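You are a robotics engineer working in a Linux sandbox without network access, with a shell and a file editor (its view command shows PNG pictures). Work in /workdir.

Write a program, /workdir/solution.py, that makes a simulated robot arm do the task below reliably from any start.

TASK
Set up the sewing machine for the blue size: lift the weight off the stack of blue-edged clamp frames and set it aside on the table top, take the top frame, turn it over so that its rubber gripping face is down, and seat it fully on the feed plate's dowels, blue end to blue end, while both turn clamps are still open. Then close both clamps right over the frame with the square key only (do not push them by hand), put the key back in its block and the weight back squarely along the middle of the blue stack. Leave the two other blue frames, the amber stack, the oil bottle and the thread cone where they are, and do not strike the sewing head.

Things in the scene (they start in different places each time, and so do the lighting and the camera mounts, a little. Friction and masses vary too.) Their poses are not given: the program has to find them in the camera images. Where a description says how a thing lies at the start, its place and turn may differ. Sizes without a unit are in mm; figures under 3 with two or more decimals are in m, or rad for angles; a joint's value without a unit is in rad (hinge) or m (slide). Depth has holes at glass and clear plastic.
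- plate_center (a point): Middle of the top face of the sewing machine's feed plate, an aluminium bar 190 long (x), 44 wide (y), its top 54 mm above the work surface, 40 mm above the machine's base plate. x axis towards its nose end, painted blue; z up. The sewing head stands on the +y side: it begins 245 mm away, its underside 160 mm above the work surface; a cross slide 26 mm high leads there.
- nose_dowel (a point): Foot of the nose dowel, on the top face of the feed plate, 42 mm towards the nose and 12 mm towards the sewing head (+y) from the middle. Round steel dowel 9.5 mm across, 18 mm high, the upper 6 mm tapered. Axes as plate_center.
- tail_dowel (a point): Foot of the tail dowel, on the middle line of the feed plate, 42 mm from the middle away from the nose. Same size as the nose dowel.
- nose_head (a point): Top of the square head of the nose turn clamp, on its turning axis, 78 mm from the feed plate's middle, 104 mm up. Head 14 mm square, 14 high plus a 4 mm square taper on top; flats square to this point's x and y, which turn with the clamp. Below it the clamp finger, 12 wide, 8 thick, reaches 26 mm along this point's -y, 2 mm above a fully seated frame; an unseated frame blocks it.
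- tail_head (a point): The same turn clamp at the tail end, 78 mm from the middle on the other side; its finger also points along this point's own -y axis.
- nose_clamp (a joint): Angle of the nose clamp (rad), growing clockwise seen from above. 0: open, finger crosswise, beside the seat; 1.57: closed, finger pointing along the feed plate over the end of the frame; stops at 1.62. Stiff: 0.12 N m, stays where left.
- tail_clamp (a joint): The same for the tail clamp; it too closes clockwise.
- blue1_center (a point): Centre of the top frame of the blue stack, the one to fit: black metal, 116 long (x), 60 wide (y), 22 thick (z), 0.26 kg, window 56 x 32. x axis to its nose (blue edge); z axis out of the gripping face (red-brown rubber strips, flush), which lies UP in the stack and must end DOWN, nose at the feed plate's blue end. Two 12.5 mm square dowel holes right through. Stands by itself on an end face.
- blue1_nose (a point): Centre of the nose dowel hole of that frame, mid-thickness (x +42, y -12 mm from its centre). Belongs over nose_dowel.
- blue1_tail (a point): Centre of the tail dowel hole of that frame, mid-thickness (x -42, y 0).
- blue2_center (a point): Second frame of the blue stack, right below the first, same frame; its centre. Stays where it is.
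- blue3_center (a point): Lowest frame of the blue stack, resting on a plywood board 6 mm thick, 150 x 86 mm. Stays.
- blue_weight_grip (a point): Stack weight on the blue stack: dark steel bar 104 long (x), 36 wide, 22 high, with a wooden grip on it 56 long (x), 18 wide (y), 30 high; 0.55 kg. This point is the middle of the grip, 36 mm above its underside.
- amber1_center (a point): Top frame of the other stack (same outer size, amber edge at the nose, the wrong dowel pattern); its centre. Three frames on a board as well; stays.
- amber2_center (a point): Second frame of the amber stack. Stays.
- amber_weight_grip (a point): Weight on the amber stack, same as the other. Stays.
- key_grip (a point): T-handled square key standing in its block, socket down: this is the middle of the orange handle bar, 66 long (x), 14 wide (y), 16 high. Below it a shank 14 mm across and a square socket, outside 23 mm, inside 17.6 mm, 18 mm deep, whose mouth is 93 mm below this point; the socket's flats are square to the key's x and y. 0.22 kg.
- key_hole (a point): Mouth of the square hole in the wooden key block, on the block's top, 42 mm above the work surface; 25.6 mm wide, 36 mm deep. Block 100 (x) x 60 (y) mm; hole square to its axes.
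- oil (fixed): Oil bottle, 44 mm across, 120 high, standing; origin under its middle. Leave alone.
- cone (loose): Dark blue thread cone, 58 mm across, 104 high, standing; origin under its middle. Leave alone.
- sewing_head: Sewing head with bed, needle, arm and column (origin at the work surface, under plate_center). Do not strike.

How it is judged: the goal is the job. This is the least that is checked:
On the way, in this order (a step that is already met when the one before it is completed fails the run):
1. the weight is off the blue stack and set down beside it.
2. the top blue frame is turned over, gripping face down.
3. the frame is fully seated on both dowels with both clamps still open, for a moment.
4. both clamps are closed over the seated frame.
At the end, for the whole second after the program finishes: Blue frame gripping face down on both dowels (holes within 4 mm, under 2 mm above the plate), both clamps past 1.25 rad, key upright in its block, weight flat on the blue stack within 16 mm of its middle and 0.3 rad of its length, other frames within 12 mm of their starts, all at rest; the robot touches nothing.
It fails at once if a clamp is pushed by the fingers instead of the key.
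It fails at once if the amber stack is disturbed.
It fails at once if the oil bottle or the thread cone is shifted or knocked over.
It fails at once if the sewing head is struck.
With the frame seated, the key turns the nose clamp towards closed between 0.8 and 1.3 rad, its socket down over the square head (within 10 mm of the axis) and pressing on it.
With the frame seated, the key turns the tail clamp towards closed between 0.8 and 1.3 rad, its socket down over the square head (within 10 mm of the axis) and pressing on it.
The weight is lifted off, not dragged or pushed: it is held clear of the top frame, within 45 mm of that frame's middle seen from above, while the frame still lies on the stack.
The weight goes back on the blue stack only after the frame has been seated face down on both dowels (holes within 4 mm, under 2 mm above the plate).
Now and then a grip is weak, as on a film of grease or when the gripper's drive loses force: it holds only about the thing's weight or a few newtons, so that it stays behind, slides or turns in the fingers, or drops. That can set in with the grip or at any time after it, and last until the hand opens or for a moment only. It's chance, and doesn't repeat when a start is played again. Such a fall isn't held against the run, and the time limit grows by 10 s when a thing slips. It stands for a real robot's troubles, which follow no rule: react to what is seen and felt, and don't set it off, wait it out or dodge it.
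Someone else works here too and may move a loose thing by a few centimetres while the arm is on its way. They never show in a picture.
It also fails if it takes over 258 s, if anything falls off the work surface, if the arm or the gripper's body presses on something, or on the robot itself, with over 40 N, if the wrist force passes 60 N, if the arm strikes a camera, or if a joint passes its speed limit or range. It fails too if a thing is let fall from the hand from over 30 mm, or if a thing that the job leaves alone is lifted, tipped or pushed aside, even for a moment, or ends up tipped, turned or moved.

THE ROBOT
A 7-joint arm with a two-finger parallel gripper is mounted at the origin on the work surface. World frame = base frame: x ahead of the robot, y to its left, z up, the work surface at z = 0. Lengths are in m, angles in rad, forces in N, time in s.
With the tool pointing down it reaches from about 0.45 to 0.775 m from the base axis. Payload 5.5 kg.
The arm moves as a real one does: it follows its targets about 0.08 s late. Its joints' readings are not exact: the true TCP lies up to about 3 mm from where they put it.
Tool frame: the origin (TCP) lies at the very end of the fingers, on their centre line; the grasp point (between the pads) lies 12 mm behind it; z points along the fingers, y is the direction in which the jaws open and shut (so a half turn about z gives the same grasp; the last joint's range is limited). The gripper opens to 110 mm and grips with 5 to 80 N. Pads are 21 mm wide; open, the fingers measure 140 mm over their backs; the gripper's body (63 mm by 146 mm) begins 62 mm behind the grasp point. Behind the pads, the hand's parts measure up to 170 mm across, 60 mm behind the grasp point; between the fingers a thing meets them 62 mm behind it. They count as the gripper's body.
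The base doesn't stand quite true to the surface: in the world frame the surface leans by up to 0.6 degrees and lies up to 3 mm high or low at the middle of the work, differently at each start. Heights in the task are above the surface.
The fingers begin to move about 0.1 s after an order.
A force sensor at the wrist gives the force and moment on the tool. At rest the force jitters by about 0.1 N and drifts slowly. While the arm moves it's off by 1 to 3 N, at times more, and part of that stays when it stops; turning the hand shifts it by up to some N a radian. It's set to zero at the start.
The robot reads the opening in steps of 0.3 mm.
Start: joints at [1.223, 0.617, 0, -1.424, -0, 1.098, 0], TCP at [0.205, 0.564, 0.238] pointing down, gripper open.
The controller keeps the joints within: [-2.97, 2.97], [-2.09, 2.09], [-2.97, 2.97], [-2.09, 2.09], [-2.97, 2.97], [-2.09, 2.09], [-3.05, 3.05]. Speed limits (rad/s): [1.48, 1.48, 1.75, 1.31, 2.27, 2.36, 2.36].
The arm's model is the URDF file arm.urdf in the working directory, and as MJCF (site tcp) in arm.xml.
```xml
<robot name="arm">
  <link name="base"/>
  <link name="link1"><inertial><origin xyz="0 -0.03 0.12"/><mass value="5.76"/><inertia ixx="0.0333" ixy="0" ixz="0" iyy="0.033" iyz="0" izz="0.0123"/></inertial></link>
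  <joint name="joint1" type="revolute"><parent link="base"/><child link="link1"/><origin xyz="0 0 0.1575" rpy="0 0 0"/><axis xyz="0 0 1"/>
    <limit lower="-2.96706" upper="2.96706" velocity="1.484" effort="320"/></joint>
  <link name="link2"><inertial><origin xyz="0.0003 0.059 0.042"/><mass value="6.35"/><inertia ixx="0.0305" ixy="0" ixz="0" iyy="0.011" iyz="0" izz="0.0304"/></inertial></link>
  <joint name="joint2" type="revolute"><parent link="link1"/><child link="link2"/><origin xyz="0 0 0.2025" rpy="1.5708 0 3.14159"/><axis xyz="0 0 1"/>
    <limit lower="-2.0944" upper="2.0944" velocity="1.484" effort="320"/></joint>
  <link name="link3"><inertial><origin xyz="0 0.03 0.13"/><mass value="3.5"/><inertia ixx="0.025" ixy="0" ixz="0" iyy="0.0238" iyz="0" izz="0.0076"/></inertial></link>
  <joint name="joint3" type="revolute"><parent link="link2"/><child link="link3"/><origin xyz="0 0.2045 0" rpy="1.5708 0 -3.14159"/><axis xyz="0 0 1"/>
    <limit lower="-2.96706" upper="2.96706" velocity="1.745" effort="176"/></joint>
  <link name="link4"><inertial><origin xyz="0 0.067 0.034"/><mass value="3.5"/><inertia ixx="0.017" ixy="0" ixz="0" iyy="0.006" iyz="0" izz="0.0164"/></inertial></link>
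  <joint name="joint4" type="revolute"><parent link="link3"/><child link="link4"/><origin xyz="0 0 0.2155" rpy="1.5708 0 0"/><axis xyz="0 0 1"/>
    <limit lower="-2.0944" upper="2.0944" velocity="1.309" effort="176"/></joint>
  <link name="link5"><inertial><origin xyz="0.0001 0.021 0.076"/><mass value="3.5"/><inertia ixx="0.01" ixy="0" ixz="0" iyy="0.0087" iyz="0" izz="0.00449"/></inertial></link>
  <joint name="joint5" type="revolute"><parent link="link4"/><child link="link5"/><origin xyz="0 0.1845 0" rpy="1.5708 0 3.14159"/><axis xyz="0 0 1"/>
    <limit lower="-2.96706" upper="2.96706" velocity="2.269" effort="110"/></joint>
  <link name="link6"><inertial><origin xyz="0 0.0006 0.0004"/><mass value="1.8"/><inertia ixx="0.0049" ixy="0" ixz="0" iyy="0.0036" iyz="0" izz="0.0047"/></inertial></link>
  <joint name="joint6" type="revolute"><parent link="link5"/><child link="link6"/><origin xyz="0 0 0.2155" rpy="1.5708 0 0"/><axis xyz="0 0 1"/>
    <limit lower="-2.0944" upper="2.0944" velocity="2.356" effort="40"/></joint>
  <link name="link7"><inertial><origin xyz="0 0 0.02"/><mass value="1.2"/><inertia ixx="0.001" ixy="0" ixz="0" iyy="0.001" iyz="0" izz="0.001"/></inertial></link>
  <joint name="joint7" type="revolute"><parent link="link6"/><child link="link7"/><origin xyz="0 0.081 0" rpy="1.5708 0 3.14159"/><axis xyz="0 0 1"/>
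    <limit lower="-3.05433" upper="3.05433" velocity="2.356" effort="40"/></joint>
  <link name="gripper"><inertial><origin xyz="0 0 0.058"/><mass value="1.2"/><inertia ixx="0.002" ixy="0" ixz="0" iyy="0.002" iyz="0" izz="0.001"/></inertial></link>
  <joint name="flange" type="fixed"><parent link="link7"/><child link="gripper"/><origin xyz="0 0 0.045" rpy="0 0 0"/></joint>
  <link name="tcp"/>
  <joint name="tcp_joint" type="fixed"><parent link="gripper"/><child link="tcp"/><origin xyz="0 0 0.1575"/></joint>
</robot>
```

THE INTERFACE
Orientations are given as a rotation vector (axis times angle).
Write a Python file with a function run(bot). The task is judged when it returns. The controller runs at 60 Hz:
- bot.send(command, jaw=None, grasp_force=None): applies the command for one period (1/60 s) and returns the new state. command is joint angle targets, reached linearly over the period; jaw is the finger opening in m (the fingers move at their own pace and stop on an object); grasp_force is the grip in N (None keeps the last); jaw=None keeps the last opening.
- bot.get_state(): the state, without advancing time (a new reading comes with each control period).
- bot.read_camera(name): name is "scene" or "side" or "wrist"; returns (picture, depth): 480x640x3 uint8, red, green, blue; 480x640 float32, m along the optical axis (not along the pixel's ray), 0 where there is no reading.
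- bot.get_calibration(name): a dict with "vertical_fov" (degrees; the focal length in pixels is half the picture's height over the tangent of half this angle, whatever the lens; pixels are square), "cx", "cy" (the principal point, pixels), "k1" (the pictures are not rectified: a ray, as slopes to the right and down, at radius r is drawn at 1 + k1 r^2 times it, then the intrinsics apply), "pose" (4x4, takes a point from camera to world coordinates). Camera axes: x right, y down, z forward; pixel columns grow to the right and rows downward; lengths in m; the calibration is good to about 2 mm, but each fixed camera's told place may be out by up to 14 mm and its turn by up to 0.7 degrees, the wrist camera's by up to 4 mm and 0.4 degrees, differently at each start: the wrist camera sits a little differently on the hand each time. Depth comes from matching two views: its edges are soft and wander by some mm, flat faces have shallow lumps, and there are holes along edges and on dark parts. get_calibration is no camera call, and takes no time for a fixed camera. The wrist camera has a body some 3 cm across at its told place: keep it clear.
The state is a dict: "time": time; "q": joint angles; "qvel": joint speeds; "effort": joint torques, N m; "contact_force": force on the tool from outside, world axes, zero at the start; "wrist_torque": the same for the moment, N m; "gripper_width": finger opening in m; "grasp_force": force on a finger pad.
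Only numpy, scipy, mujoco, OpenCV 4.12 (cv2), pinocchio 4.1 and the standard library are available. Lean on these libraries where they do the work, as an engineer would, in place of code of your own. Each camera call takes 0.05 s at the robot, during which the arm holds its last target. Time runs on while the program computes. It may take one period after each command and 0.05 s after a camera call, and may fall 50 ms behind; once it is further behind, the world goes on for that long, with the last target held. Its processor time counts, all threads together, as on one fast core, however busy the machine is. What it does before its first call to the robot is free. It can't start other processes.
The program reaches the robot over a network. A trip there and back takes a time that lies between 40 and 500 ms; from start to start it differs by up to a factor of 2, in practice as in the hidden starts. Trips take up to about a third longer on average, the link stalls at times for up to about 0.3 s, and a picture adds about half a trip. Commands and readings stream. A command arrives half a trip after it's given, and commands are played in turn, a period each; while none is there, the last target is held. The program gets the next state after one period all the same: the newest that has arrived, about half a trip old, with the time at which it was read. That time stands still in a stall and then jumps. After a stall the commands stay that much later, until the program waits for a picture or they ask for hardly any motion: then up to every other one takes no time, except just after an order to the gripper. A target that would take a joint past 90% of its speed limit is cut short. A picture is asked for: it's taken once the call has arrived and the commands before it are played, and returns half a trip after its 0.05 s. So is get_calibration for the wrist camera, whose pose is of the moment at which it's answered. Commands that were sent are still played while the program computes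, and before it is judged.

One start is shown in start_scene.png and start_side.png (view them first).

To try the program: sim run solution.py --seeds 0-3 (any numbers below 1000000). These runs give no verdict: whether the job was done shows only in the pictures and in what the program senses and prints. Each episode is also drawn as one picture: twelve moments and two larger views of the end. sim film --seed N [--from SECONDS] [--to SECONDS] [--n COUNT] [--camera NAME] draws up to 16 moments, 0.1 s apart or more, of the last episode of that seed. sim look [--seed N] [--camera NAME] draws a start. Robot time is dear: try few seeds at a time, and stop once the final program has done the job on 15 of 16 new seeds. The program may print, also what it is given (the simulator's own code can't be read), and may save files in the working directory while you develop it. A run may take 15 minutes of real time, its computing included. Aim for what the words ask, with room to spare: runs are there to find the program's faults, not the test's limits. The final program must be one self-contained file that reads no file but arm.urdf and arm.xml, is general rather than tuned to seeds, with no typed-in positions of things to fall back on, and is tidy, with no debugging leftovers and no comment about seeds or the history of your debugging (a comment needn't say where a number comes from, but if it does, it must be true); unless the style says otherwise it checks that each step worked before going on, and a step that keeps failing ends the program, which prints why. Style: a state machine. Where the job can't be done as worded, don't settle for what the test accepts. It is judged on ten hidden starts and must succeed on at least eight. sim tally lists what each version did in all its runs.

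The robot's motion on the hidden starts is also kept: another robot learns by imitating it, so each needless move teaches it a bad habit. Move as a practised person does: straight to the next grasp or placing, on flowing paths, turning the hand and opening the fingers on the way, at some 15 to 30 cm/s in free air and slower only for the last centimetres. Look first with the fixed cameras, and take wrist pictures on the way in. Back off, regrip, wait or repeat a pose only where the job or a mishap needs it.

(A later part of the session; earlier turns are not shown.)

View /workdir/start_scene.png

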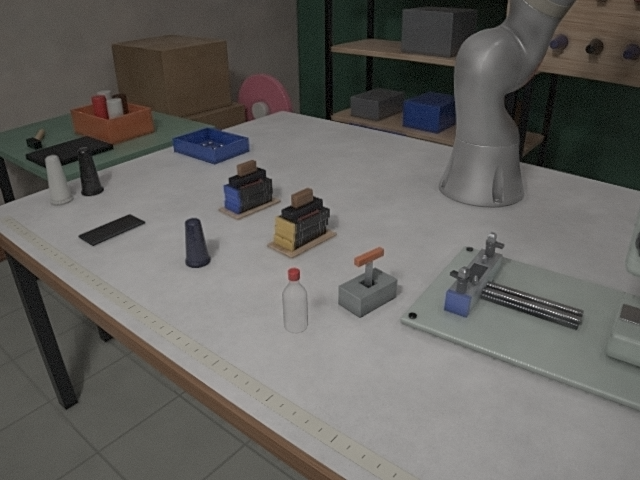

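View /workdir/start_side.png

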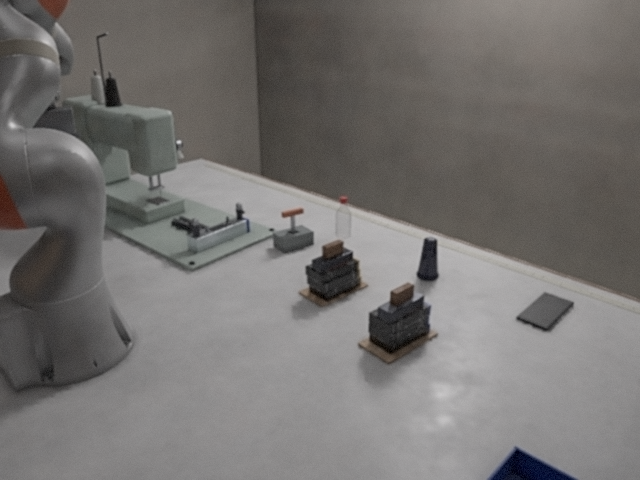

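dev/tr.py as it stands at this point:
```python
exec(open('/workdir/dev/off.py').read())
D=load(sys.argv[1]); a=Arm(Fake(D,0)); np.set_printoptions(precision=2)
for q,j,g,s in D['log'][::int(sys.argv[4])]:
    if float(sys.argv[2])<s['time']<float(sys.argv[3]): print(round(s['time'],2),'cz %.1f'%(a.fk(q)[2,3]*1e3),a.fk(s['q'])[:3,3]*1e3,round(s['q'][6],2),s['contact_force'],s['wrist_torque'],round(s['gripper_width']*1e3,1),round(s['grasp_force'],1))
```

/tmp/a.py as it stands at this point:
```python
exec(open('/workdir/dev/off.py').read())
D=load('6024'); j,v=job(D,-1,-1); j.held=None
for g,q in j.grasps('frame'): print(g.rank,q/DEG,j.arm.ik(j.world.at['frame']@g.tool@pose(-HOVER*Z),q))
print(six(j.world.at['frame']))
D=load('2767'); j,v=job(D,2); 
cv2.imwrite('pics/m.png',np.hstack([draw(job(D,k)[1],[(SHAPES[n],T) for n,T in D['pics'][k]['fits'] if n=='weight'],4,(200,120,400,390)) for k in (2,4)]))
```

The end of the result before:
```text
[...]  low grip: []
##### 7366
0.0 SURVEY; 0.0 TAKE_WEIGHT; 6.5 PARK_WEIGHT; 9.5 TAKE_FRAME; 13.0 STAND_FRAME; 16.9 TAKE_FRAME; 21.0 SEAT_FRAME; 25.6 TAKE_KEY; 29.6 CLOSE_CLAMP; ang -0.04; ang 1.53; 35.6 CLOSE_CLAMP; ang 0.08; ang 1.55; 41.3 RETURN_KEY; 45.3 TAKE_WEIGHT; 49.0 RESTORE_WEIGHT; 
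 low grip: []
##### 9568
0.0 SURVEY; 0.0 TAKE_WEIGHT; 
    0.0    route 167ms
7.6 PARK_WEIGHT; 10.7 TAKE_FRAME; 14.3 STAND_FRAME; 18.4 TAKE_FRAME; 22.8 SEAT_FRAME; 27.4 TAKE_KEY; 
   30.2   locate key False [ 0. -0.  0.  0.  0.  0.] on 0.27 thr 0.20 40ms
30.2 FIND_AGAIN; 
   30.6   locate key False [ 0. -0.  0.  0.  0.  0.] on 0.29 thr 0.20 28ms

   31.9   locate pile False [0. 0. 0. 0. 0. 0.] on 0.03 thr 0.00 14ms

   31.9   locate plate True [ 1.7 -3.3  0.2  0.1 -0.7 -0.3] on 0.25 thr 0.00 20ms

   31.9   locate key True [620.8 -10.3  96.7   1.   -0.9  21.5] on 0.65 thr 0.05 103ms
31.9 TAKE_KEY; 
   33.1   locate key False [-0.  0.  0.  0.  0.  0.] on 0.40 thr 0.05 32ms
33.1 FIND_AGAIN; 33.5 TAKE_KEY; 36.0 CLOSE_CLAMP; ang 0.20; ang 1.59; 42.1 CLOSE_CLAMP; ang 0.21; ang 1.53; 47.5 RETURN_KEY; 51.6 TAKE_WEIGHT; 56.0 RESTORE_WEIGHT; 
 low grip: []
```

```bash
cd /workdir; cat > /tmp/a.py <<'E'
exec(open('/workdir/dev/off.py').read())
ims=[]
for tag,t in (('3765',26.7),('9568',30.2),('9568',33.1),('6024',37.8),('6425',38.3),('4329',44.5)):
    D=load(tag); k=int(np.argmin([abs(p['t']-t-.2) for p in D['pics']])); j,v=job(D,k); p=D['pics'][k]
    ims.append(draw(v,[(SHAPES[n],T) for n,T in p['fits']],3,(200,130,410,390)))
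cv2.imwrite('pics/m.png',np.vstack([np.hstack(ims[:3]),np.hstack(ims[3:])]))
E
python3 /tmp/a.py; python3 dev/tr.py 5096 37.6 40.2 3;  python3 dev/tr.py 4329 37 39 4
```

View /workdir/pics/m.png

```text
37.63 cz 169.6 [415.54 251.77 170.27] 0.31 [ 1.25 -3.66 24.75] [-0.36  0.15  0.09] 14.1 14.0
37.69 cz 169.6 [415.55 251.71 170.27] 0.39 [ 1.22 -3.97 24.67] [-0.39  0.15  0.08] 14.1 14.0
37.74 cz 169.6 [415.55 251.66 170.26] 0.46 [ 1.75 -4.19 23.83] [-0.33  0.12  0.07] 14.1 14.0
37.79 cz 169.6 [415.54 251.62 170.27] 0.53 [ 1.75 -4.69 24.24] [-0.35  0.11  0.06] 14.1 14.0
37.84 cz 169.6 [415.52 251.56 170.25] 0.6 [ 1.93 -4.58 23.96] [-0.37  0.12  0.03] 14.1 14.0
37.88 cz 169.6 [415.52 251.52 170.26] 0.64 [ 1.45 -5.02 23.96] [-0.39  0.11  0.02] 13.8 14.0
37.95 cz 169.6 [415.5  251.5  170.26] 0.7 [ 1.05 -4.51 24.04] [-0.34  0.08  0.01] 13.8 14.0
37.98 cz 169.6 [415.5  251.49 170.26] 0.72 [ 1.3  -4.64 24.06] [-0.36  0.07  0.01] 13.8 14.0
38.02 cz 169.6 [415.5  251.46 170.26] 0.75 [ 1.24 -4.81 23.86] [-0.38  0.07 -0.01] 13.8 14.0
38.1 cz 169.6 [415.5  251.43 170.27] 0.8 [ 1.37 -5.41 23.98] [-0.39  0.07 -0.01] 13.8 14.0
38.14 cz 169.6 [415.48 251.42 170.26] 0.82 [ 1.23 -4.89 23.63] [-0.4   0.06 -0.  ] 13.8 14.0
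38.57 cz 169.6 [415.45 251.34 170.27] 0.95 [ 1.51 -5.56 23.59] [-0.4   0.01 -0.04] 13.8 14.0
38.64 cz 169.6 [415.45 251.34 170.26] 0.95 [ 1.45 -5.51 23.63] [-0.4   0.   -0.05] 13.8 14.0
38.7 cz 169.7 [415.44 251.33 170.26] 0.95 [ 1.45 -5.56 23.52] [-0.4   0.   -0.05] 13.8 14.0
38.76 cz 169.8 [415.45 251.33 170.25] 0.95 [ 1.48 -5.47 23.62] [-0.38 -0.01 -0.08] 13.8 50.0
38.8 cz 170.1 [415.45 251.35 170.27] 0.95 [ 1.44 -5.46 23.47] [-0.39  0.   -0.09] 13.8 50.0
38.86 cz 170.8 [415.44 251.34 170.25] 0.95 [ 1.51 -5.53 23.59] [-0.39 -0.01 -0.1 ] 13.8 50.0
38.91 cz 172.3 [415.44 251.34 170.27] 0.95 [ 1.74 -5.39 22.59] [-0.38 -0.   -0.15] 13.8 50.0
38.96 cz 174.8 [415.41 251.31 170.3 ] 0.94 [ 1.28 -5.17 20.22] [-0.35  0.   -0.17] 13.8 50.0
38.99 cz 178.3 [415.41 251.31 170.36] 0.93 [ 1.66 -4.69 15.69] [-0.28 -0.06 -0.17] 13.8 50.0
39.04 cz 182.7 [415.32 251.25 170.55] 0.91 [ 2.8  -3.67  0.4 ] [-0.08 -0.33 -0.16] 13.8 50.0
39.1 cz 180.6 [415.19 251.2  171.08] 0.88 [ 3.01 -3.19 -3.48] [ 0.07 -0.5  -0.16] 13.8 50.0
39.12 cz 175.9 [415.18 251.19 171.39] 0.87 [ 2.73 -3.51 -3.49] [ 0.06 -0.46 -0.16] 13.8 50.0
39.2 cz 172.6 [415.16 251.18 174.6 ] 0.82 [ 2.04 -4.06 -2.95] [-0.07 -0.19 -0.15] 13.8 50.0
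39.25 cz 170.7 [415.18 251.2  177.87] 0.79 [ 2.02 -3.4  -2.92] [-0.12 -0.07 -0.14] 13.8 50.0
39.3 cz 169.9 [415.37 251.3  181.12] 0.77 [ 2.03 -3.76  3.54] [-0.12 -0.07 -0.12] 13.8 50.0
39.35 cz 169.7 [415.61 251.44 180.14] 0.78 [ 2.59 -3.73  0.33] [-0.11 -0.09 -0.14] 13.8 50.0
39.4 cz 169.6 [415.39 251.33 176.7 ] 0.8 [ 1.25 -3.91 -2.42] [-0.12 -0.06 -0.14] 13.8 50.0
39.44 cz 169.6 [415.19 251.22 173.95] 0.83 [ 2.64 -3.8  -2.78] [-0.03 -0.27 -0.15] 13.8 50.0
39.47 cz 169.6 [415.12 251.18 172.65] 0.85 [ 3.6  -2.97 -2.46] [ 0.1  -0.46 -0.15] 13.8 50.0
39.54 cz 169.6 [415.11 251.18 170.44] 0.91 [ 3.11 -3.94  7.9 ] [ 0.11 -0.59 -0.11] 13.8 50.0
39.61 cz 169.6 [415.39 251.36 170.27] 0.94 [ 1.5  -5.23 22.98] [-0.25 -0.04 -0.05] 13.8 50.0
39.66 cz 169.6 [415.42 251.36 170.26] 0.95 [ 1.17 -5.24 23.97] [-0.3   0.04 -0.05] 13.8 50.0
39.71 cz 169.6 [415.43 251.36 170.26] 0.95 [ 1.14 -5.35 23.59] [-0.31  0.06 -0.05] 13.8 50.0
39.75 cz 169.6 [415.42 251.36 170.25] 0.95 [ 1.07 -5.29 23.59] [-0.3   0.07 -0.05] 13.8 50.0
39.81 cz 169.6 [415.43 251.37 170.26] 0.95 [ 1.12 -5.38 23.58] [-0.32  0.07 -0.05] 13.8 50.0
39.86 cz 169.6 [415.44 251.37 170.26] 0.95 [ 1.05 -5.3  23.64] [-0.31  0.07 -0.06] 13.8 50.0
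39.89 cz 169.6 [415.42 251.37 170.26] 0.95 [ 1.16 -5.33 23.54] [-0.31  0.07 -0.06] 13.8 50.0
39.94 cz 169.6 [415.43 251.36 170.26] 0.95 [ 1.17 -5.3  23.58] [-0.31  0.07 -0.05] 13.8 50.0
40.0 cz 169.6 [415.43 251.36 170.26] 0.95 [ 1.1  -5.32 23.61] [-0.31  0.07 -0.04] 13.8 50.0
40.05 cz 169.6 [415.44 251.36 170.26] 0.95 [ 1.15 -5.37 23.53] [-0.31  0.07 -0.05] 13.8 50.0
40.09 cz 169.7 [415.42 251.37 170.26] 0.95 [ 1.19 -5.3  23.57] [-0.32  0.07 -0.05] 13.8 50.0
40.14 cz 170.0 [415.42 251.36 170.26] 0.95 [ 1.14 -5.25 23.59] [-0.31  0.07 -0.05] 13.8 50.0
37.03 cz 169.1 [467.68 242.57 169.78] -0.9 [ 1.95 -4.19 22.64] [-0.72 -0.42  0.17] 14.1 14.0
37.09 cz 169.1 [467.72 242.59 169.8 ] -0.86 [ 1.94 -4.1  22.92] [-0.77 -0.41  0.18] 14.1 14.0
37.17 cz 169.1 [467.75 242.6  169.8 ] -0.81 [ 1.42 -4.   22.86] [-0.82 -0.42  0.17] 14.1 14.0
37.24 cz 169.1 [467.77 242.63 169.8 ] -0.78 [ 1.4  -3.52 22.75] [-0.75 -0.35  0.17] 14.1 14.0
37.31 cz 169.1 [467.78 242.64 169.77] -0.74 [ 1.   -3.41 23.12] [-0.8  -0.36  0.16] 14.1 14.0
37.37 cz 169.1 [467.79 242.66 169.78] -0.71 [ 1.38 -3.65 23.07] [-0.84 -0.34  0.15] 14.1 14.0
37.75 cz 169.1 [467.82 242.65 169.79] -0.67 [ 1.28 -3.95 22.88] [-0.9  -0.34  0.14] 14.1 14.0
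37.82 cz 169.1 [467.83 242.64 169.78] -0.67 [ 1.16 -4.04 22.93] [-0.9  -0.34  0.14] 14.1 14.0
37.88 cz 169.3 [467.85 242.58 169.8 ] -0.67 [ 1.3  -5.14 24.19] [-1.25 -0.36  0.12] 13.8 50.0
37.93 cz 170.0 [467.84 242.57 169.8 ] -0.67 [ 1.35 -5.04 24.22] [-1.23 -0.35  0.11] 13.8 50.0
38.02 cz 171.9 [467.84 242.59 169.81] -0.67 [ 1.24 -4.94 23.51] [-1.23 -0.35  0.08] 13.8 50.0
38.09 cz 175.6 [467.78 242.57 169.85] -0.68 [ 1.13 -4.76 19.78] [-1.17 -0.35  0.04] 13.8 50.0
38.14 cz 181.0 [467.72 242.56 169.99] -0.69 [ 1.44 -4.65 11.24] [-1.03 -0.48  0.03] 13.8 50.0
38.22 cz 187.6 [467.49 242.46 170.44] -0.73 [ 2.89 -2.78 -4.25] [-0.68 -0.84  0.01] 13.8 50.0
38.29 cz 179.8 [467.45 242.47 172.56] -0.78 [ 2.17 -1.69 -4.05] [-0.38 -0.65  0.03] 13.8 50.0
38.34 cz 173.9 [467.43 242.55 175.26] -0.81 [ 1.57 -0.92 -3.51] [-0.22 -0.45  0.03] 13.8 50.0
38.42 cz 170.6 [467.43 242.66 181.83] -0.84 [-0.03 -0.91 -2.18] [-0.07 -0.16  0.02] 13.8 50.0
38.48 cz 169.4 [467.81 242.89 184.19] -0.85 [ 0.3  -0.23  3.49] [ 0.01 -0.06  0.03] 13.8 50.0
38.54 cz 169.1 [467.73 242.83 180.45] -0.84 [-0.18 -1.39 -0.96] [-0.21  0.02  0.03] 13.8 50.0
38.59 cz 169.1 [467.5  242.67 176.21] -0.81 [ 1.27 -1.54 -2.54] [-0.32 -0.4   0.05] 13.8 50.0
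38.67 cz 169.1 [467.4  242.51 171.34] -0.75 [ 3.55 -2.39 -2.72] [-0.65 -0.97  0.03] 13.8 50.0
38.75 cz 169.1 [467.58 242.49 169.82] -0.7 [ 2.48 -3.61 21.85] [-0.95 -0.7   0.13] 13.8 50.0
38.8 cz 169.1 [467.78 242.57 169.8 ] -0.68 [ 1.27 -4.3  24.14] [-1.09 -0.39  0.14] 13.8 50.0
38.88 cz 169.1 [467.83 242.59 169.79] -0.67 [ 1.04 -4.57 24.49] [-1.14 -0.32  0.14] 13.8 50.0
38.94 cz 169.1 [467.83 242.6  169.8 ] -0.67 [ 1.07 -4.6  24.24] [-1.16 -0.32  0.13] 13.8 50.0
```

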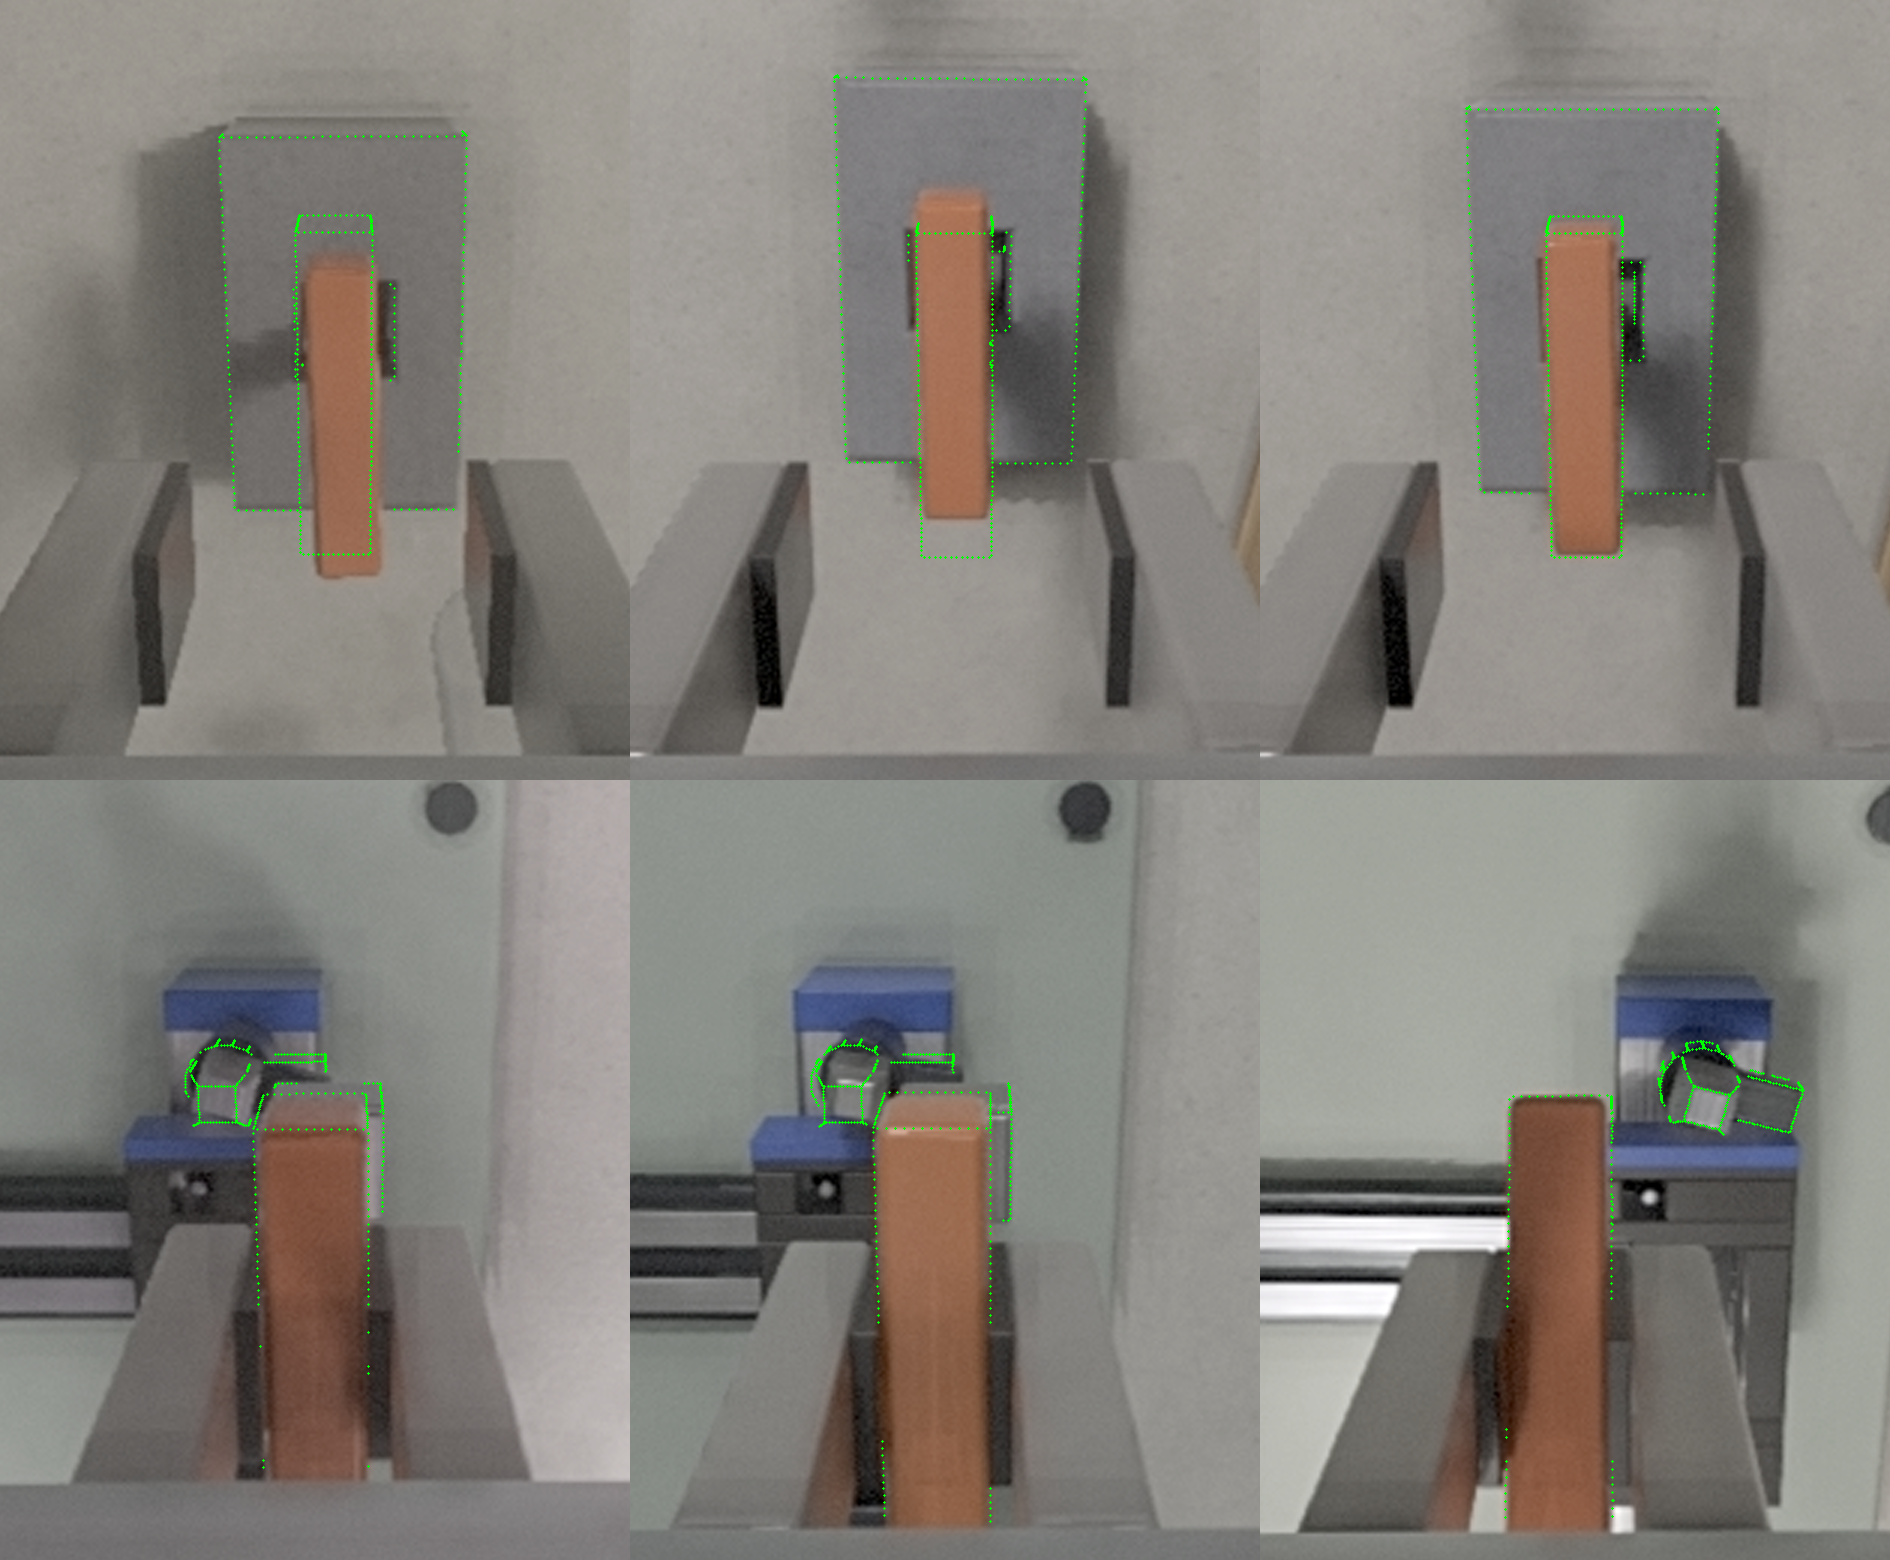

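```bash
cd /workdir; cat > /tmp/a.py <<'E'
exec(open('/workdir/dev/off.py').read())
for tag,t in (('3765',26.7),('9568',30.2),('9568',33.1)):
    D=load(tag); k=int(np.argmin([abs(p['t']-t-.2) for p in D['pics']])); j,v=job(D,k); T0=j.world.at['key']
    T,s=v.match(KEY,T0,.045,np.linspace(-.5,.5,9),step=.0075); print('coarse',six(inv(T0)@T),s)
    T,s=v.match(KEY,T,.006,np.arange(-6,7,2)*DEG,step=.002); print('fine',six(inv(T0)@T),s)
    for n in range(1,8):
        F=v.fit(KEY,T,(8,8,6,3,3,8),gates=(6,4,3,3,2,2,2)[:n]); print('  ',six(inv(T0)@F),v.evidence(v.facing(KEY,F)[0],.004))
E
python3 /tmp/a.py
```

```text
coarse [ 7.4 -1.3  0.   0.   0.   0. ] 0.11774999999999997
fine [ 7.7  0.7  0.  -0.   0.   2. ] 0.2723842674829345
   [ 7.8  1.4 -2.5 -1.3  0.4  1.2] (np.float64(0.3674496644295302), np.float64(0.10570469798657718))
   [ 8.2  1.5 -2.6 -0.5  0.2  1.3] (np.float64(0.37478991596638656), np.float64(0.09747899159663866))
   [ 7.9  1.5 -2.6 -2.   0.5  1.2] (np.float64(0.36515912897822445), np.float64(0.10050251256281408))
   [ 7.7  1.7 -2.7 -0.7  0.3  1.3] (np.float64(0.37037037037037035), np.float64(0.09764309764309764))
   [ 7.8  1.6 -2.6 -1.9  0.2  1.2] (np.float64(0.3733108108108108), np.float64(0.09628378378378379))
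   [ 7.8  1.8 -2.6 -0.2  0.2  1.3] (np.float64(0.3676222596964587), np.float64(0.10286677908937605))
   [ 7.8  1.9 -2.6  0.3  0.2  1.3] (np.float64(0.3676222596964587), np.float64(0.10961214165261383))
coarse [ 0. -0.  0.  0.  0.  0.] 0.15999999999999998
fine [ 4.5  0.4 -0.  -0.   0.  -4. ] 0.34462689417936904
   [ 5.7  0.7 -3.2  1.9 -0.4 -0.2] (np.float64(0.4074074074074074), np.float64(0.09259259259259259))
   [ 5.1  0.5 -3.2 -0.9 -0.7  0.1] (np.float64(0.4094650205761317), np.float64(0.09053497942386832))
   [ 5.4  0.1 -3.2 -1.  -0.9  0. ] (np.float64(0.406570841889117), np.float64(0.08624229979466119))
   [ 5.5  0.3 -3.3  0.7 -1.3 -0.1] (np.float64(0.38132295719844356), np.float64(0.06420233463035019))
   [ 5.2  0.5 -3.3  0.1 -0.9  0.1] (np.float64(0.38461538461538464), np.float64(0.08502024291497975))
   [ 5.   0.4 -3.2 -0.6 -0.8  0.1] (np.float64(0.35943775100401604), np.float64(0.11847389558232932))
   [ 4.9  0.4 -3.2 -0.9 -0.7  0.2] (np.float64(0.37166324435318276), np.float64(0.11909650924024641))
coarse [-0.  0.  0.  0.  0.  0.] 0.3
fine [-0.  0.  0. -0. -0. -2.] 0.42631760081626785
   [-0.1  0.8  0.   1.4 -0.4  0.4] (np.float64(0.375886524822695), np.float64(0.09397163120567376))
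   [-0.8  0.6 -0.1  0.1 -0.1  0.6] (np.float64(0.39492753623188404), np.float64(0.08152173913043478))
   [-0.4  0.4 -0.1 -0.1 -0.4  0.5] (np.float64(0.39436619718309857), np.float64(0.0897887323943662))
   [-0.5  0.2 -0.  -1.4 -0.5  0.5] (np.float64(0.38593481989708406), np.float64(0.10291595197255575))
   [-0.6  0.2  0.  -0.4 -0.4  0.4] (np.float64(0.3993055555555556), np.float64(0.0954861111111111))
   [-0.3  0.1  0.1 -1.5 -0.4  0.5] (np.float64(0.3958333333333333), np.float64(0.0920138888888889))
   [-0.4  0.1  0.  -1.1 -0.4  0.4] (np.float64(0.3889845094664372), np.float64(0.09466437177280551))
```

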